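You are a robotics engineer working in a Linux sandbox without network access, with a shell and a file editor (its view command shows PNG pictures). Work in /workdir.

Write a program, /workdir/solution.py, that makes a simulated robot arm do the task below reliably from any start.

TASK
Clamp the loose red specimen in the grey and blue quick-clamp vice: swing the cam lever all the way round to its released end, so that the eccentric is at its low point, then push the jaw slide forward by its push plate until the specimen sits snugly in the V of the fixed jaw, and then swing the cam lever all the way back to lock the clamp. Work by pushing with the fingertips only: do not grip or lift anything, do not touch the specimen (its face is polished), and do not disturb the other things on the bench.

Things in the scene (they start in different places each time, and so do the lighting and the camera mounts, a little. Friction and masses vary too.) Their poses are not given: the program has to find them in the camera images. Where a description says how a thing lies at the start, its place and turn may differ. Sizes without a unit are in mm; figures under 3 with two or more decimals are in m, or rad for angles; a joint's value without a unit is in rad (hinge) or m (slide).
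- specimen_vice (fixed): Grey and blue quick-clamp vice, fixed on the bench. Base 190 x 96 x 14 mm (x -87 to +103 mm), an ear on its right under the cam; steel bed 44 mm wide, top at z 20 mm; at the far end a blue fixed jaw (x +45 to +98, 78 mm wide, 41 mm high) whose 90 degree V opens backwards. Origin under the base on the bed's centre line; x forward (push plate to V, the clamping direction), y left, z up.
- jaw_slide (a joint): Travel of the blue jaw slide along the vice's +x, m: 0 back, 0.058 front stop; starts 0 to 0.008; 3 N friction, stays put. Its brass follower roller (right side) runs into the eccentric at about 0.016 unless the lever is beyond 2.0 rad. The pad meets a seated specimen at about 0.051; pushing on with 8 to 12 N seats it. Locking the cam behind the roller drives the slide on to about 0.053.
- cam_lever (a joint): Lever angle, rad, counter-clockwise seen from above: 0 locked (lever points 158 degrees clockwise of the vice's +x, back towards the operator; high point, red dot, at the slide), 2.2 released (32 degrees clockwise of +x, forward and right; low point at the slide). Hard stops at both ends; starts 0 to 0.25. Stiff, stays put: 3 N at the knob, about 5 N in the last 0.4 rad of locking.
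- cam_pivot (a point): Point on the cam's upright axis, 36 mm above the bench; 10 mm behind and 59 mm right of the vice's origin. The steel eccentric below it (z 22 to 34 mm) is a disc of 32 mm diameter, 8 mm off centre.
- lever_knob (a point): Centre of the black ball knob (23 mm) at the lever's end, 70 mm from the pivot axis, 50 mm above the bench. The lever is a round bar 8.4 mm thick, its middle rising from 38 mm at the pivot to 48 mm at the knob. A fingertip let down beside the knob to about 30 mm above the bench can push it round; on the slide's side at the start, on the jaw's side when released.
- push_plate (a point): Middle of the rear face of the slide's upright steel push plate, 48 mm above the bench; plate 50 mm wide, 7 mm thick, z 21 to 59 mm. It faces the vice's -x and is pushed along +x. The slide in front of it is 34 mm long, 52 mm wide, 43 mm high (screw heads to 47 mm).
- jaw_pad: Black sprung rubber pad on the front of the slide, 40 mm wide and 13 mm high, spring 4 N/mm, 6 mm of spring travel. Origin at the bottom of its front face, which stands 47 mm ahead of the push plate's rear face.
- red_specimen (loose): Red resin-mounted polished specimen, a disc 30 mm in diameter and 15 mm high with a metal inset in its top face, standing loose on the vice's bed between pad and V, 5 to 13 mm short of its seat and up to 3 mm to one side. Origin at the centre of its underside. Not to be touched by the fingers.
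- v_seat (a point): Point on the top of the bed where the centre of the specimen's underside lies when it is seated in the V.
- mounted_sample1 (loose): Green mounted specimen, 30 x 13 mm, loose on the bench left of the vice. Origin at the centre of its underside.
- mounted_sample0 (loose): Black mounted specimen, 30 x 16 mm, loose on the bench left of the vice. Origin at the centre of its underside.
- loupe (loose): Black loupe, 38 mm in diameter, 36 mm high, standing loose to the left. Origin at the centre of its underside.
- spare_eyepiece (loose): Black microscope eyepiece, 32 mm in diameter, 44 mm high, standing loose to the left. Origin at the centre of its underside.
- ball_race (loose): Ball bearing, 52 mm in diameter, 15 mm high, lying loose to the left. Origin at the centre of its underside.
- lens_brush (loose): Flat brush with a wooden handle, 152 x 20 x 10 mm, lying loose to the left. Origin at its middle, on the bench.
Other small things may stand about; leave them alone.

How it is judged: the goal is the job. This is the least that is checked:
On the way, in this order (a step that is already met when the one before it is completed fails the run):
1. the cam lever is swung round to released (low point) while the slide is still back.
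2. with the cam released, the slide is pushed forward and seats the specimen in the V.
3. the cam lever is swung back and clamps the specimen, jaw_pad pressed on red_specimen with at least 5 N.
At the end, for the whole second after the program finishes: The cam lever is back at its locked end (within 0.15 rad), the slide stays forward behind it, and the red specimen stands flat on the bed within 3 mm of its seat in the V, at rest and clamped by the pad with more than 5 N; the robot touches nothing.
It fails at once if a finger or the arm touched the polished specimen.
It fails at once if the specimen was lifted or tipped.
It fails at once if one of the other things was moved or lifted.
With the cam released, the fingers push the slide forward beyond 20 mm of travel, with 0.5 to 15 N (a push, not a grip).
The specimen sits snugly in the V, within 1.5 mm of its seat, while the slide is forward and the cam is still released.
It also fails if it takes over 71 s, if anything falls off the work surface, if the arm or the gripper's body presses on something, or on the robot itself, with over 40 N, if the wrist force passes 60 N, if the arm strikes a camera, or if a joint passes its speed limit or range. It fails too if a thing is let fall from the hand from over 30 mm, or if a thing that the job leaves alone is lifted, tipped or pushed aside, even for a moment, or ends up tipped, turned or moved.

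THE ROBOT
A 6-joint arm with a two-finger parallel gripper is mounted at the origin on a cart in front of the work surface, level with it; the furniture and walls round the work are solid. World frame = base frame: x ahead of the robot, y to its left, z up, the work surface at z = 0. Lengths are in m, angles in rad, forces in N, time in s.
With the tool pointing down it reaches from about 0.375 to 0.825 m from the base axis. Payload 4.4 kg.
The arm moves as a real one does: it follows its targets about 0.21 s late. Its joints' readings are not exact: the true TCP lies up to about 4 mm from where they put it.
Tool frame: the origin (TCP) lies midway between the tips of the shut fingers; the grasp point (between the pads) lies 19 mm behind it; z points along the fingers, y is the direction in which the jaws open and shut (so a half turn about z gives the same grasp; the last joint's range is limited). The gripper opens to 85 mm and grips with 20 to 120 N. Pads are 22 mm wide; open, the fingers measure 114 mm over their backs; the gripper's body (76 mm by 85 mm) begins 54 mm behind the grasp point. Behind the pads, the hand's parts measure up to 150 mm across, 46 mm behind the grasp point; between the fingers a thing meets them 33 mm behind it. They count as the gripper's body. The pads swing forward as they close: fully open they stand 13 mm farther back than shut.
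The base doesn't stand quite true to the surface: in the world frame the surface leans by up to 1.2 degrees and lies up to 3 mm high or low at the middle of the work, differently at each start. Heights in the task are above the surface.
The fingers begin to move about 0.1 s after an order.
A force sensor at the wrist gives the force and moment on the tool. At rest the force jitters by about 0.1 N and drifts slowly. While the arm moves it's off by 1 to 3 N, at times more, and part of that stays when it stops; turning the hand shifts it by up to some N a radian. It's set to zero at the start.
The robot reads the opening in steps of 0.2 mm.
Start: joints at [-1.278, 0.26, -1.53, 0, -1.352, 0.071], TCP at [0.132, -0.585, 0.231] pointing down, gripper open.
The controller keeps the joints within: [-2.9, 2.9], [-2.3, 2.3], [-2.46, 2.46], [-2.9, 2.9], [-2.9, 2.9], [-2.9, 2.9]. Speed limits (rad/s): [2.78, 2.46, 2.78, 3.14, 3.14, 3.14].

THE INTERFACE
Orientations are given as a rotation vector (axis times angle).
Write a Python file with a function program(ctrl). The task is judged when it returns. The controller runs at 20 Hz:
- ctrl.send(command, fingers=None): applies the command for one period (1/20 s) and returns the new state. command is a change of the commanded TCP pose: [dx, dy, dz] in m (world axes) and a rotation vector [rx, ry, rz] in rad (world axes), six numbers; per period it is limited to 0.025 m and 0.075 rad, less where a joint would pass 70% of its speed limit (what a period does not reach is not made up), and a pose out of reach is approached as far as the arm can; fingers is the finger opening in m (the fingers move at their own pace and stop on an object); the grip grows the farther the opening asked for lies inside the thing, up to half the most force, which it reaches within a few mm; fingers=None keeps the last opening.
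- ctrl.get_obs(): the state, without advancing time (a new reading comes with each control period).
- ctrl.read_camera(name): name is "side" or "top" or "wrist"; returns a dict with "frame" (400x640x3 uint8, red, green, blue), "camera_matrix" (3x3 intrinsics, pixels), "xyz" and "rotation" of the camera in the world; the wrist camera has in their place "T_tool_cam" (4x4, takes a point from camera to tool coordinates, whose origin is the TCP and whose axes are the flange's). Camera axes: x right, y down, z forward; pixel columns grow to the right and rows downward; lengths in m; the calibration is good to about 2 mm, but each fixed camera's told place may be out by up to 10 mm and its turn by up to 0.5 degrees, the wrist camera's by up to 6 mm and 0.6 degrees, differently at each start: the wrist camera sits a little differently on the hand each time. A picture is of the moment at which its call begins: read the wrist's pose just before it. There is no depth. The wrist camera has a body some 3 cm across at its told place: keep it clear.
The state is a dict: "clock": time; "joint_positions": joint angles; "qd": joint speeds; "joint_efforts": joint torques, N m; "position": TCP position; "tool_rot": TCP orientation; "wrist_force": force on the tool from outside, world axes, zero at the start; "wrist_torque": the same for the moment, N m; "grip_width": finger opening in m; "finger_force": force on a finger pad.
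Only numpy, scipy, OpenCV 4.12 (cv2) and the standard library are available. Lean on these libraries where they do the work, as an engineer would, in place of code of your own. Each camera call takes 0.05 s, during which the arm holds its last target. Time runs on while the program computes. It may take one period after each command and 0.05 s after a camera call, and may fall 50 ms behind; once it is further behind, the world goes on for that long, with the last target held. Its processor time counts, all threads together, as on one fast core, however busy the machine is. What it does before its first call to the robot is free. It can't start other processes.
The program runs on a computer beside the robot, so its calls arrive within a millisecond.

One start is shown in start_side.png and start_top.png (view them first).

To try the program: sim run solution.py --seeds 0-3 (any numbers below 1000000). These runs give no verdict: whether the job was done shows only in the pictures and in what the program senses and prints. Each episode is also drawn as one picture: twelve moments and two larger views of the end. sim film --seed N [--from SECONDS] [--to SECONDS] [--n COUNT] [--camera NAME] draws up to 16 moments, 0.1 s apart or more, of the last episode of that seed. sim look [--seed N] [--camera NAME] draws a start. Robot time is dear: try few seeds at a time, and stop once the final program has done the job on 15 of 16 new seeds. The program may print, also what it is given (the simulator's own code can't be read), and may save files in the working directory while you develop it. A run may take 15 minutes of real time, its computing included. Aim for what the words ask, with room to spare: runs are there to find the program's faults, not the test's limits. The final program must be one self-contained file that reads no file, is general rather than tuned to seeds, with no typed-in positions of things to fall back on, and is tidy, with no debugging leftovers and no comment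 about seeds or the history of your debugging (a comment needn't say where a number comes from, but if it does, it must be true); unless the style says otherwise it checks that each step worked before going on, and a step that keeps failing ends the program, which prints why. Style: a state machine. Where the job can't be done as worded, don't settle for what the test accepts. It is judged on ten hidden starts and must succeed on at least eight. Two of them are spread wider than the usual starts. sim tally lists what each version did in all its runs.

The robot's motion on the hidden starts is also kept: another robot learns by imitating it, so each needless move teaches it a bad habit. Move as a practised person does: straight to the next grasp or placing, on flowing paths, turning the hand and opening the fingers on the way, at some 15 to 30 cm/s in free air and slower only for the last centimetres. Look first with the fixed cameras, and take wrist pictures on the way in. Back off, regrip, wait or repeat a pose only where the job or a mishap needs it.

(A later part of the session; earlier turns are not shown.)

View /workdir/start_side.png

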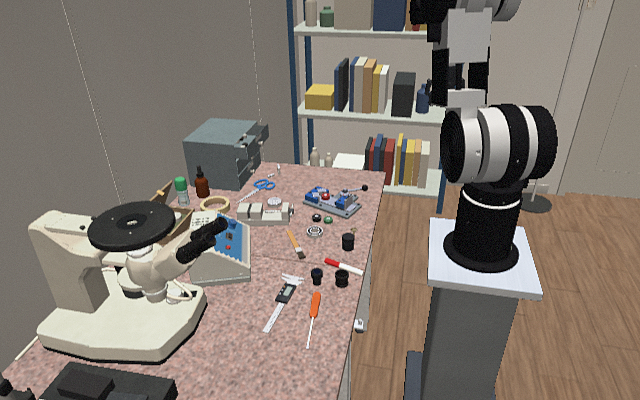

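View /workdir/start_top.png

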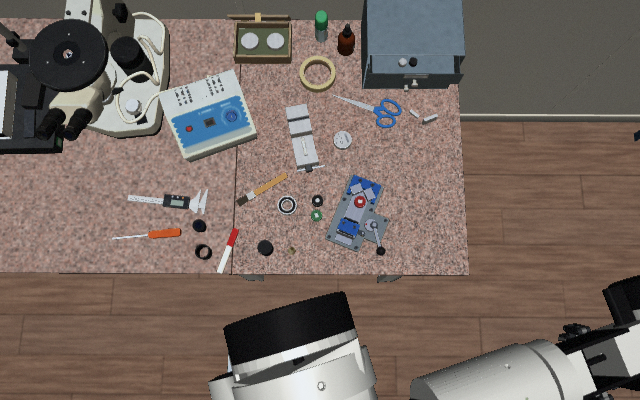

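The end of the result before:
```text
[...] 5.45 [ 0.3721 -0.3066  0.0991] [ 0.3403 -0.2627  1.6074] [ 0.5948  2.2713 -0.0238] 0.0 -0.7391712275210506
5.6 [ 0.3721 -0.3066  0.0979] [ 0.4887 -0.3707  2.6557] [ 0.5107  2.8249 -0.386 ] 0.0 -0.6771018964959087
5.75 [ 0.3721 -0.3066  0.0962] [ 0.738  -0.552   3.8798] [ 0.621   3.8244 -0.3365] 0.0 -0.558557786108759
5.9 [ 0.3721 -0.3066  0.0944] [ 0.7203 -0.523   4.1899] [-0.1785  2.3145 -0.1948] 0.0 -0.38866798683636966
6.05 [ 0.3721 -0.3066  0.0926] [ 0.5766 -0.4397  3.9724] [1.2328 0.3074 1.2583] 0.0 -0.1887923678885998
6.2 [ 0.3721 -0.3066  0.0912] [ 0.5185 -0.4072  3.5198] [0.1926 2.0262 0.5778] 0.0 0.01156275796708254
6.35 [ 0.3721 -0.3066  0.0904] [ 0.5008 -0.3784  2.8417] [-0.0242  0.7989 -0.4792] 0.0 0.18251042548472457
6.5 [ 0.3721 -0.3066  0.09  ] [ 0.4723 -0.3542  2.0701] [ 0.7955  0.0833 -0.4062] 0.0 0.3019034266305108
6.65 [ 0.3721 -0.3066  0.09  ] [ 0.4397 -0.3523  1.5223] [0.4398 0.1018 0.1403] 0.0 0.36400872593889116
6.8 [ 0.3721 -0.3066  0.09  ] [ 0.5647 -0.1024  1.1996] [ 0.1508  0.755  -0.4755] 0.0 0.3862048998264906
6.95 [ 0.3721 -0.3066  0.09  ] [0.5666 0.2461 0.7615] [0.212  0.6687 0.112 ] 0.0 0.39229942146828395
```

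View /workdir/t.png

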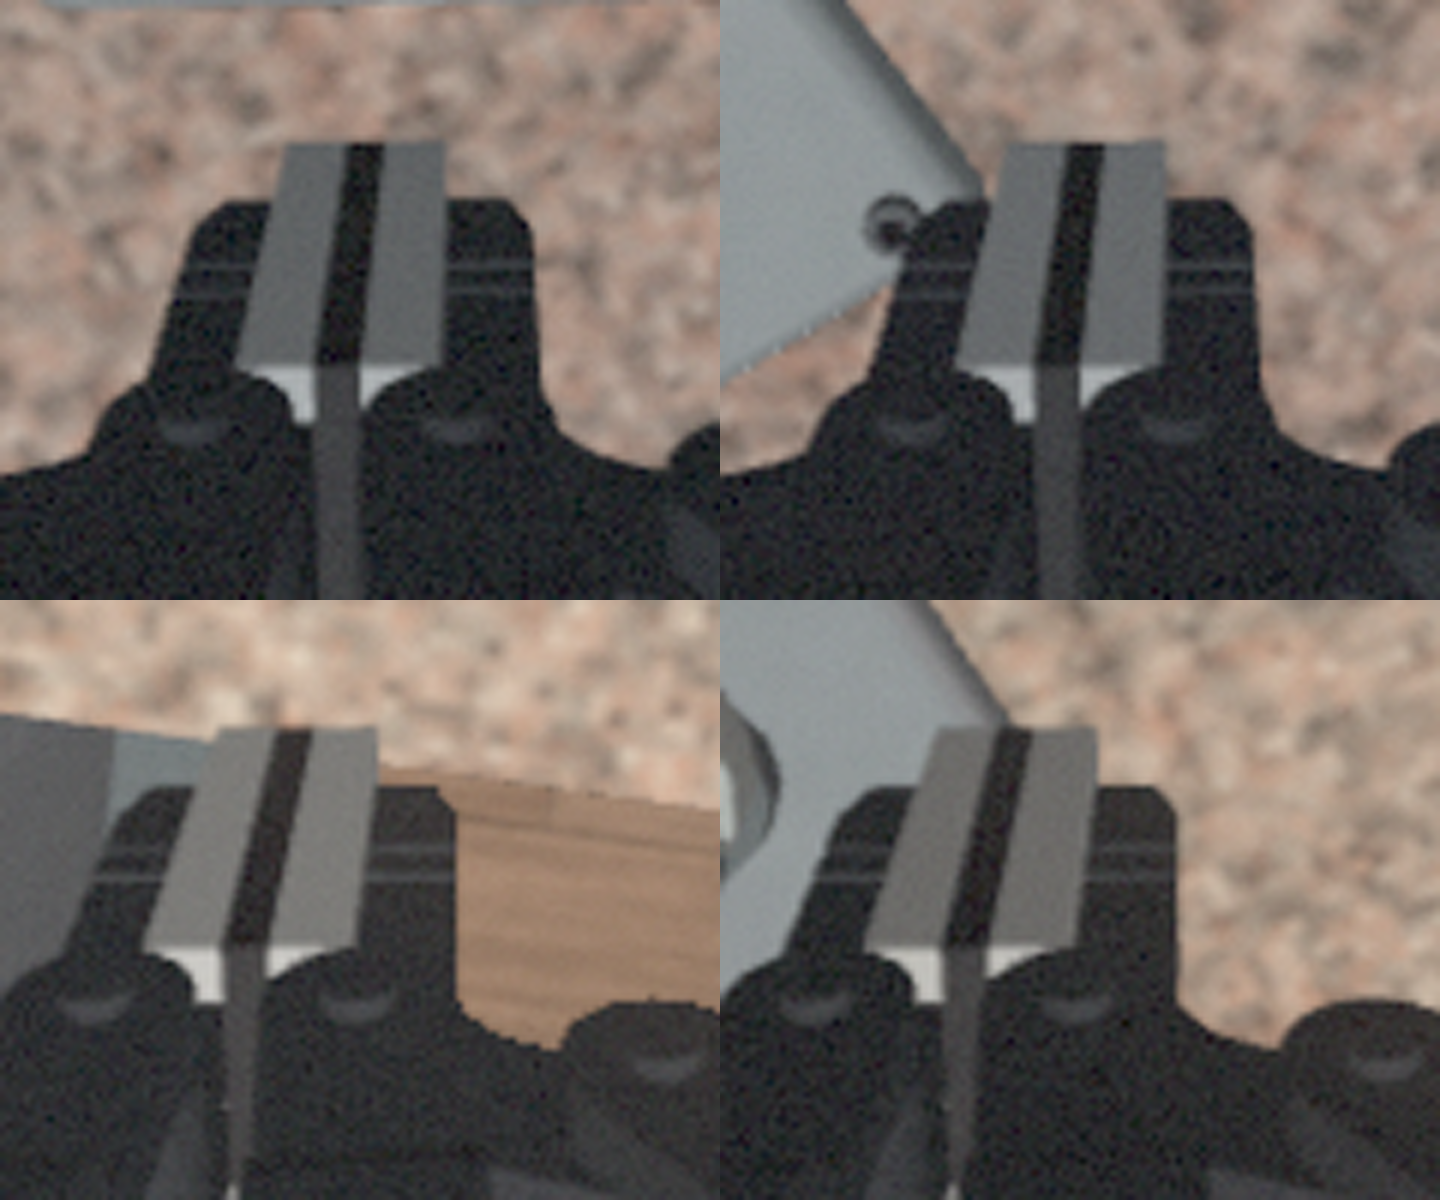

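```bash
cd /workdir; cat > rect.py <<'E'
import cv2,numpy as np,pickle,glob
from scipy.spatial.transform import Rotation as Rot
def T(R,p):
    M=np.eye(4);M[:3,:3]=R;M[:3,3]=p;return M
ims=[]
for f in sorted(glob.glob('sv_*')):
  d=pickle.load(open(f,'rb'))
  o,w=d['shots'][1][:2]
  V=T(Rot.from_euler('z',d['yaw']).as_matrix(),np.r_[d['c'],0])
  M=np.linalg.inv(T(Rot.from_rotvec(o['tool_rot']).as_matrix(),o['position'])@w['T_tool_cam'])@V
  v,u=np.mgrid[0:1000,0:800]
  P=np.stack([(500-v)/4e3,(300-u)/4e3,0*u+.018,0*u+1],-1)@M.T
  q=P[...,:3]@w['camera_matrix'].T;q=(q[...,:2]/q[...,2:]).astype(np.float32)
  ims.append(cv2.remap(w['frame'],q,None,cv2.INTER_CUBIC)[...,::-1])
cv2.imwrite('t.png',np.hstack(ims))
w=d['shots'][2][1]['frame'][0:260,120:420,::-1]
cv2.imwrite('t2.png',cv2.resize(w,None,fx=4,fy=4,interpolation=cv2.INTER_CUBIC))
E
python3 rect.py
```

View /workdir/t.png

View /workdir/t2.png

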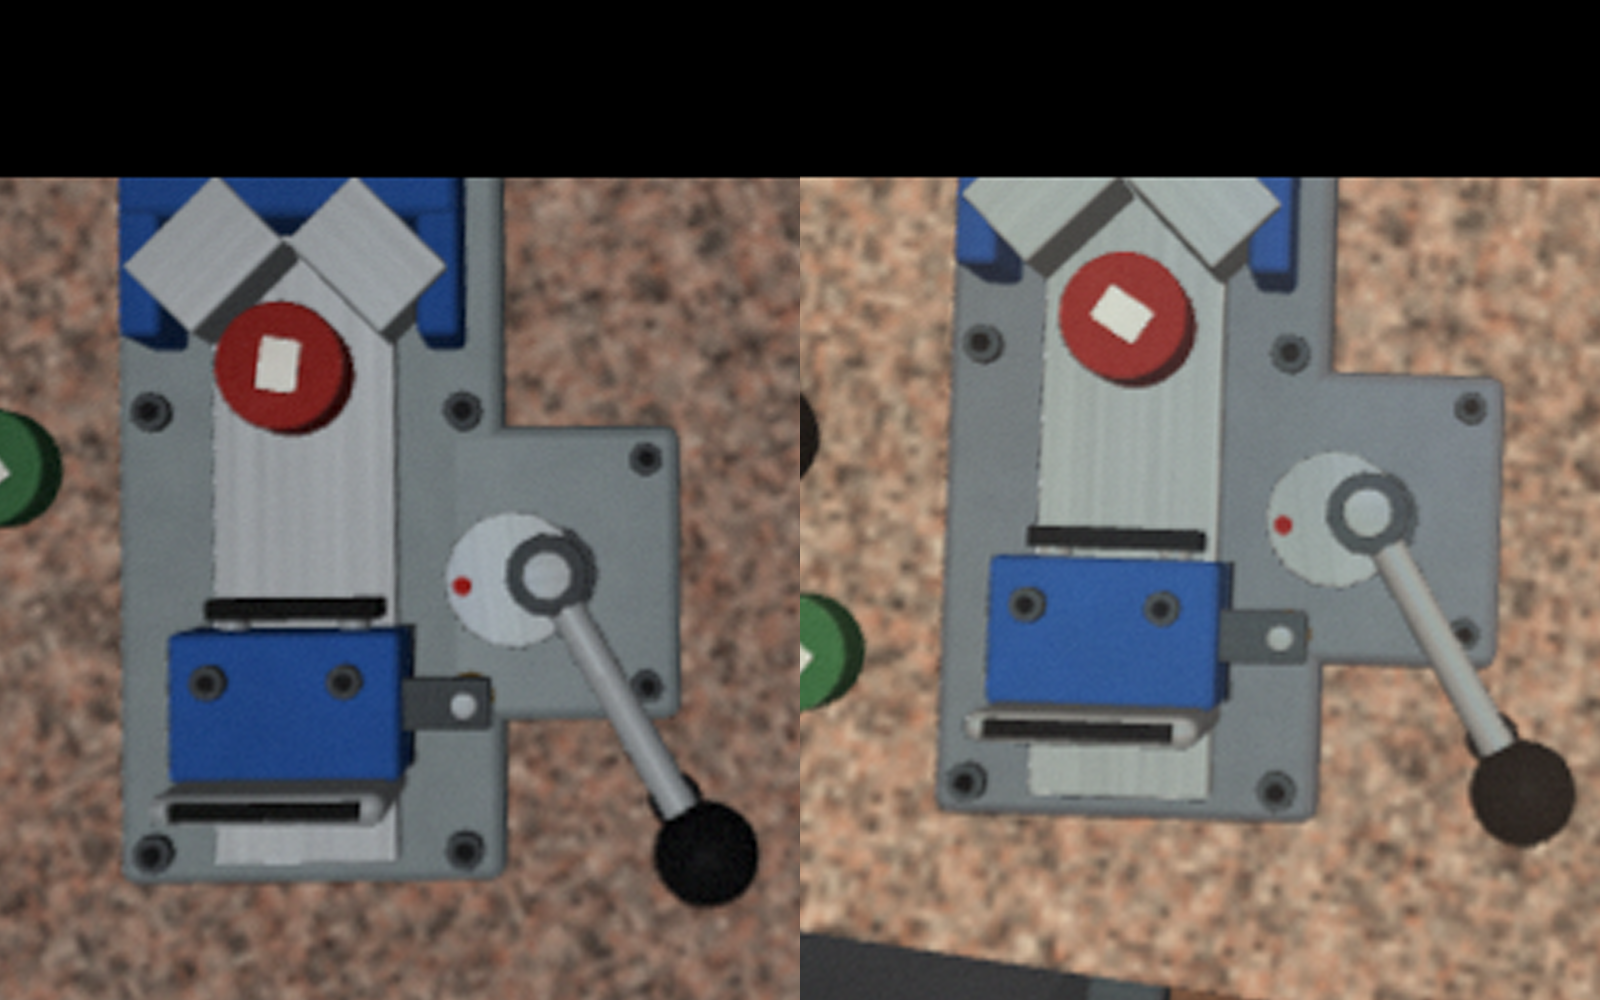

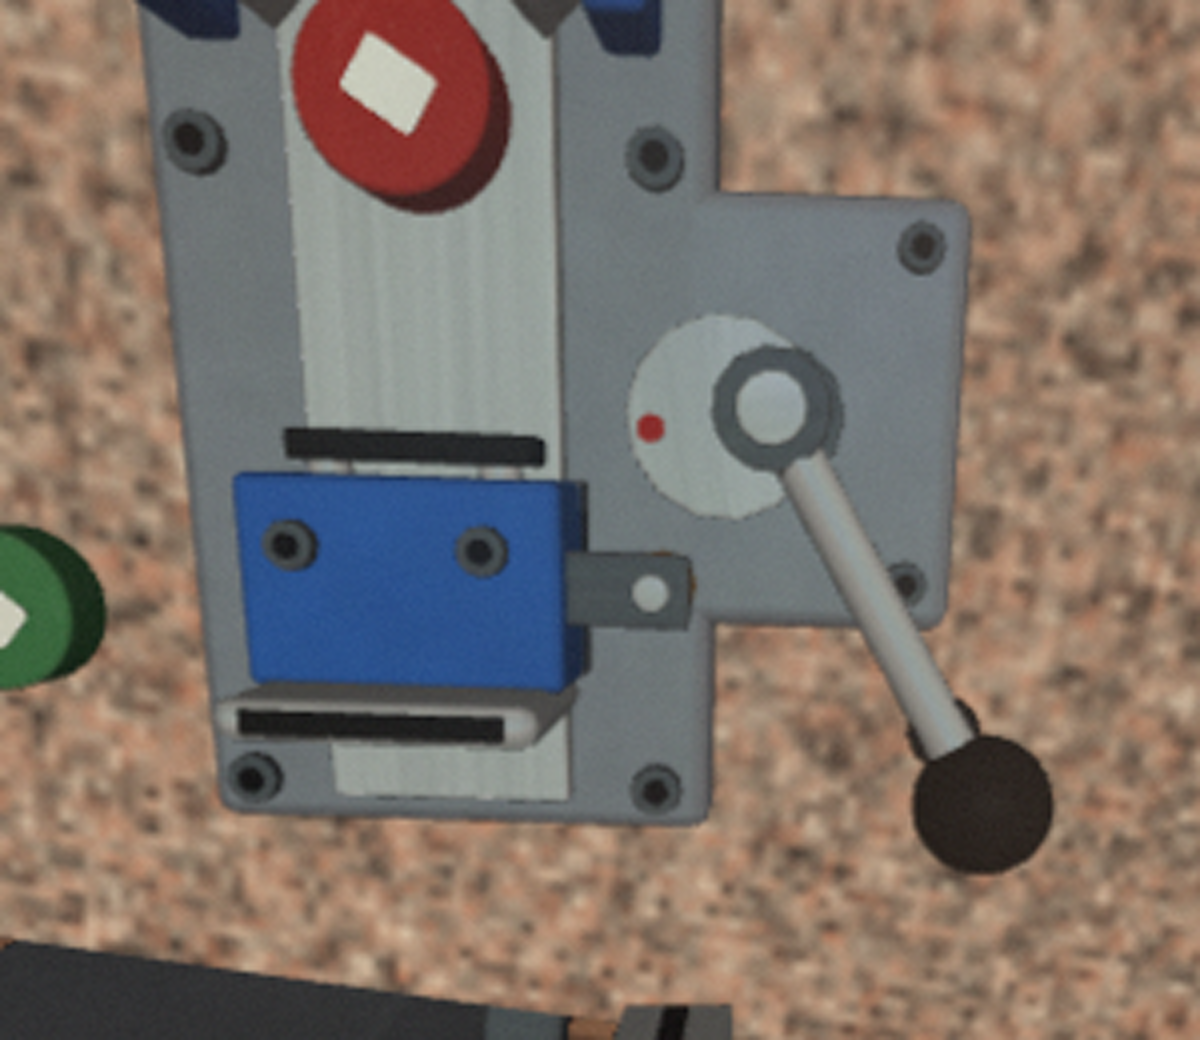

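```bash
cd /workdir; cat > ba.py <<'E'
import cv2,numpy as np,pickle,glob
from scipy.spatial.transform import Rotation as Rot
from scipy.optimize import least_squares
np.set_printoptions(precision=2,suppress=True,linewidth=200)
def T(R,p):
    M=np.eye(4);M[:3,:3]=R;M[:3,3]=p;return M
def T6(x): return T(Rot.from_rotvec(x[:3]).as_matrix(),x[3:])
def proj(K,M,P):
    q=(P@M[:3,:3].T+M[:3,3])@K.T;return q[...,:2]/q[...,2:]
def patch(w,M,c,h,res=.0005):
    a=np.arange(-h,h+1)*res;X,Y=np.meshgrid(a,a)
    P=np.stack([X,Y,0*X],-1)+c
    return cv2.remap(w['frame'],proj(w['camera_matrix'],M,P).astype(np.float32),None,cv2.INTER_LINEAR)
def tmpl(radii,vals,h):
    a=np.arange(-h,h+1)*.5;r=np.hypot(*np.meshgrid(a,a));return np.interp(r,radii,vals).astype(np.float32)
TS=tmpl([1.8,2.8,3.9,4.9],[0,.55,.55,1],11); TH=tmpl([5,6,9,10],[1,0,0,.6],19)
def find(w,M,c,t,s):
    h=len(t)//2+s;g=patch(w,M,c,h)[...,1].astype(np.float32)
    r=cv2.matchTemplate(g,t,cv2.TM_CCOEFF_NORMED);_,v,_,(i,j)=cv2.minMaxLoc(r)
    if not(0<i<2*s and 0<j<2*s):return None,0
    f=lambda a,b,c:.5*(a-c)/(a-2*b+c)
    p=c+np.array([i-s+f(*r[j,i-1:i+2]),j-s+f(*r[j-1:j+2,i]),0])*.0005
    return proj(w['camera_matrix'],M,p),v
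S=np.array([[30,39,18],[30,-39,18],[-80,39,18],[-80,-39,18],[18,-85,18],[-38,-85,18],[-10,-59,46],[88,17,45],[88,-17,45]])/1e3
obs=[];Ms=[];info=[]
for k,f in enumerate(sorted(glob.glob('sv_*'))):
  d=pickle.load(open(f,'rb'))
  V=T(Rot.from_euler('z',d['yaw']).as_matrix(),np.r_[d['c'],0])@T(np.eye(3),[[-.008,-.001,0],[.008,-.008,0]][k])
  for n,sh in enumerate(d['shots'][1:]):
    o,w=sh[:2];K=w['camera_matrix']
    H=T(Rot.from_rotvec(o['tool_rot']).as_matrix(),o['position'])
    M=np.linalg.inv(H@w['T_tool_cam'])@V
    for s in (28,10):
      fd=[find(w,M,c,TH if i==6 else TS,s) for i,c in enumerate(S)]
      ok=[i for i in range(len(S)) if fd[i][1]>.72]
      M0=M
      r=least_squares(lambda x:np.r_[(proj(K,M0@T6(x),S[ok])-[fd[i][0] for i in ok]).ravel(),x[:3]*30,x[3:]*100],np.zeros(6),loss='soft_l1');M=M0@T6(r.x)
    print(k,n,np.array([v for _,v in fd]),np.abs(r.fun).max())
    obs+=[(len(Ms),i,fd[i][0]) for i in ok];Ms.append(M);info.append((k,H,w,V))
def res(x):
    P=S+x[:27].reshape(9,3);R=[]
    MM=[M@T6(x[27+6*m:33+6*m]) for m,M in enumerate(Ms)]
    for m,i,uv in obs:R+=list(proj(K,MM[m],P[i])-uv)
    return np.r_[R,x[:27]*30,(P[6,:2]-S[6,:2])*1e4,(P[0,1]+P[1,1])*1e4,(P[2,1]+P[3,1])*1e4,(P[:4,2]-.018)*1e4]
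r=least_squares(res,np.zeros(27+6*len(Ms)),loss='soft_l1',f_scale=.3);P=S+r.x[:27].reshape(9,3);print(P*1e3,np.std(r.fun))
MM=[M@T6(r.x[27+6*m:33+6*m]) for m,M in enumerate(Ms)]
pickle.dump((P,MM,info),open('ba.pkl','wb'))
for k in (0,1):
    ob=[(m,i,uv) for m,i,uv in obs if info[m][0]==k];V=info[ob[0][0]][3];Tc=info[ob[0][0]][2]['T_tool_cam']
    def res2(x):
        return np.r_[np.concatenate([proj(K,np.linalg.inv(info[m][1]@T(np.eye(3),x[9:12])@Tc@T6(np.r_[x[6:9],0,0,0]))@V@T6(x[:6]),P[i])-uv for m,i,uv in ob]),x[9:]*100,x[6:9]*50]
    r=least_squares(res2,np.zeros(12),loss='soft_l1');print(k,'vice',np.degrees(r.x[:3]),r.x[3:6]*1e3,'cam',np.degrees(r.x[6:9]),r.x[9:]*1e3,np.std(r.fun))
    C=T(np.eye(3),r.x[9:12])@Tc@T6(np.r_[r.x[6:9],0,0,0])
    print(proj(K,np.linalg.inv(C),np.array([[.011,0,0],[.011,0,-.0375]])))
    for m in range(len(Ms)):
        if info[m][0]==k: W=info[m][1]@Tc@MM[m];print('  ',W[:3,3]*1e3,Rot.from_matrix(W[:3,:3]).as_euler('xyz',degrees=True))
E
python3 ba.py
```

```text
0 0 [0.84 0.91 0.85 0.89 0.97 0.94 0.82 0.   0.  ] 1.1559881620210604
0 1 [0.   0.91 0.   0.87 0.97 0.93 0.79 0.   0.  ] 1.6524221329507043
0 2 [0.69 0.75 0.23 0.8  0.92 0.95 0.67 0.62 0.59] 0.4856649489090614
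0 3 [0.85 0.88 0.82 0.84 0.92 0.   0.79 0.   0.  ] 1.5009063334952089
0 4 [0.   0.87 0.83 0.38 0.5  0.   0.   0.85 0.86] 7.926711007026427
0 5 [0.91 0.86 0.88 0.85 0.88 0.   0.42 0.76 0.72] 0.5709255865249361
1 0 [0.85 0.91 0.88 0.92 0.97 0.84 0.88 0.   0.  ] 0.8022869106037547
1 1 [0.77 0.87 0.8  0.9  0.96 0.82 0.89 0.   0.  ] 1.3923402835578145
1 2 [0.   0.   0.31 0.86 0.87 0.95 0.72 0.   0.54] 1.2869818364501953
1 3 [0.84 0.84 0.87 0.86 0.89 0.4  0.79 0.   0.  ] 2.3348750404350653
1 4 [0.85 0.88 0.68 0.68 0.46 0.58 0.64 0.85 0.85] 0.4517940901135944
1 5 [0.89 0.8  0.91 0.83 0.85 0.41 0.71 0.63 0.6 ] 0.33364479051141416
[[ 29.92  38.04  18.  ]
 [ 30.05 -38.04  18.  ]
 [-78.1   38.04  18.  ]
 [-78.23 -38.04  18.  ]
 [ 18.01 -83.12  18.44]
 [-38.   -83.32  18.68]
 [-10.   -59.    47.65]
 [ 76.73  22.36  66.63]
 [ 81.74 -10.7   52.17]] 0.26830763757102766
0 vice [1.2  0.99 0.29] [ 3.94 -0.43  3.89] cam [0.08 1.12 0.07] [ 4.18 -6.88  0.04] 4.884658170762522
[[303.23 247.99]
 [299.5  287.77]]
   [ 502.21 -194.23    5.19] [  1.81   0.11 -22.41]
   [ 502.05 -195.1     5.73] [  2.18   0.09 -22.45]
   [ 504.53 -190.93    5.41] [  1.09  -0.53 -22.55]
   [ 501.68 -195.28    4.28] [  1.43   0.19 -22.42]
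   [ 505.94 -197.55   -1.  ] [ -4.54   8.04 -31.77]
   [ 506.64 -199.23    4.79] [  1.33   0.58 -22.43]
1 vice [ 0.45  1.49 -1.95] [ 2.6  -4.24  3.23] cam [-0.1   0.48  0.15] [ 3.96  0.99 -0.56] 3.2447323145343065
[[291.57 246.18]
 [283.44 285.49]]
   [ 455.21 -241.68    3.32] [0.72 0.92 7.09]
   [ 455.21 -242.26    3.27] [0.6  0.98 7.04]
   [ 459.99 -240.27    3.4 ] [0.33 0.86 6.87]
   [ 455.19 -242.15    3.03] [0.78 0.97 7.  ]
   [ 451.59 -245.29   13.39] [ 6.22 15.74  6.32]
   [ 456.44 -248.47    2.74] [0.22 1.16 6.98]
```

```bash
cd /workdir; sed -i 's/S=np.array(\[\[30,39.*/S=np.array([[30,38,18],[30,-38,18],[-78,38,18],[-78,-38,18],[18,-83,18],[-38,-83,18],[-10,-59,47.5],[88,22,45],[88,-22,45]])\/1e3/; s/>.72/>.66/' ba.py
sed -i 's/V@T6(x\[:6\]),P\[i\])/V@T6(x[:6]),P[i]*(1+x[12]))/; s/x\[9:\]\*100/x[9:12]*100/; s/np.zeros(12)/np.zeros(13)/' ba.py
cat >> ba.py <<'E'
out=[]
for m,z in ((0,.014),(5,.014),(5,.035)):
    p=patch(info[m][2],MM[m],np.array([0,-.02,z]),440,.00025)[::-1,:,::-1].copy()
    f=lambda x,y:(int(round(440+x*4)),int(round(440-(y+20)*4)))
    if z<.02: cv2.rectangle(p,f(-87,48),f(103,-48),(0,255,255),1)
    else:
        for x in range(30,80,5): cv2.line(p,f(x,30),f(x,-30),(0,255,255),1)
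    out.append(p[100:800])
cv2.imwrite('t.png',np.vstack([np.hstack(out[:2]),np.hstack([out[2],out[2]*0])]))
E
python3 ba.py
```

View /workdir/t.png

```text
0 0 [0.85 0.92 0.86 0.91 0.97 0.94 0.79 0.   0.  ] 0.20700621054891144
0 1 [0.83 0.91 0.69 0.88 0.96 0.94 0.76 0.   0.  ] 0.6403266692796876
0 2 [0.68 0.78 0.17 0.84 0.93 0.95 0.61 0.   0.56] 0.2430457406403832
0 3 [0.86 0.9  0.83 0.86 0.93 0.   0.75 0.   0.  ] 0.23007158010665638
0 4 [0.   0.   0.83 0.44 0.   0.7  0.32 0.   0.82] 1.5294809084575132
0 5 [0.92 0.86 0.89 0.86 0.88 0.6  0.42 0.   0.  ] 0.20415757675108265
1 0 [0.86 0.92 0.89 0.93 0.97 0.83 0.86 0.   0.  ] 0.5150150365985269
1 1 [0.78 0.89 0.81 0.91 0.96 0.81 0.85 0.   0.  ] 0.9311294727314134
1 2 [0.   0.   0.   0.85 0.87 0.94 0.73 0.   0.  ] 1.030500857806942
1 3 [0.86 0.86 0.88 0.89 0.9  0.   0.75 0.   0.  ] 0.2541461858637035
1 4 [0.85 0.87 0.68 0.69 0.   0.58 0.63 0.85 0.  ] 2.7082202749069495
1 5 [0.9  0.83 0.92 0.85 0.86 0.41 0.67 0.65 0.  ] 0.4141964116695931
[[ 30.09  37.92  18.  ]
 [ 30.04 -37.92  18.  ]
 [-77.69  37.83  18.  ]
 [-77.59 -37.83  18.  ]
 [ 18.02 -82.7   18.35]
 [-37.71 -82.79  18.55]
 [-10.   -59.    47.9 ]
 [ 87.94  17.44  44.73]
 [ 88.   -22.    45.  ]] 0.14748326993713373
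0 vice [ 0.95 -0.21  1.69] [2.2  1.42 3.64] cam [ 0.92  0.75 -1.21] [-0.01 -5.91  2.08 -2.06] 3.1824227989628517
[[302.12 246.2 ]
 [296.69 285.34]]
   [ 501.83 -194.51    6.44] [  1.57   0.39 -22.37]
   [ 501.45 -195.39    6.42] [  1.73   0.64 -22.32]
   [ 503.67 -191.09    7.17] [  1.74  -0.27 -22.32]
   [ 501.38 -195.33    4.82] [  0.63   0.57 -22.39]
   [ 507.   -190.59   -1.93] [ -4.51   3.27 -28.02]
   [ 506.42 -199.06    5.41] [  0.83   0.77 -22.43]
1 vice [ 0.33  1.17 -1.85] [ 2.12 -4.27  3.19] cam [-0.09  0.19  0.04] [3.62 2.3  0.08 2.81] 0.2945383946311765
[[290.36 246.09]
 [281.31 285.57]]
   [ 454.97 -242.11    4.62] [0.41 1.13 7.12]
   [ 454.99 -242.66    4.24] [0.32 1.15 7.08]
   [ 459.38 -241.18    4.47] [0.03 1.02 6.93]
   [ 454.91 -242.3     3.7 ] [0.08 1.12 6.98]
   [ 454.65 -246.24    4.11] [1.2  1.23 6.91]
   [ 456.13 -248.27    3.85] [0.01 1.32 6.94]
```

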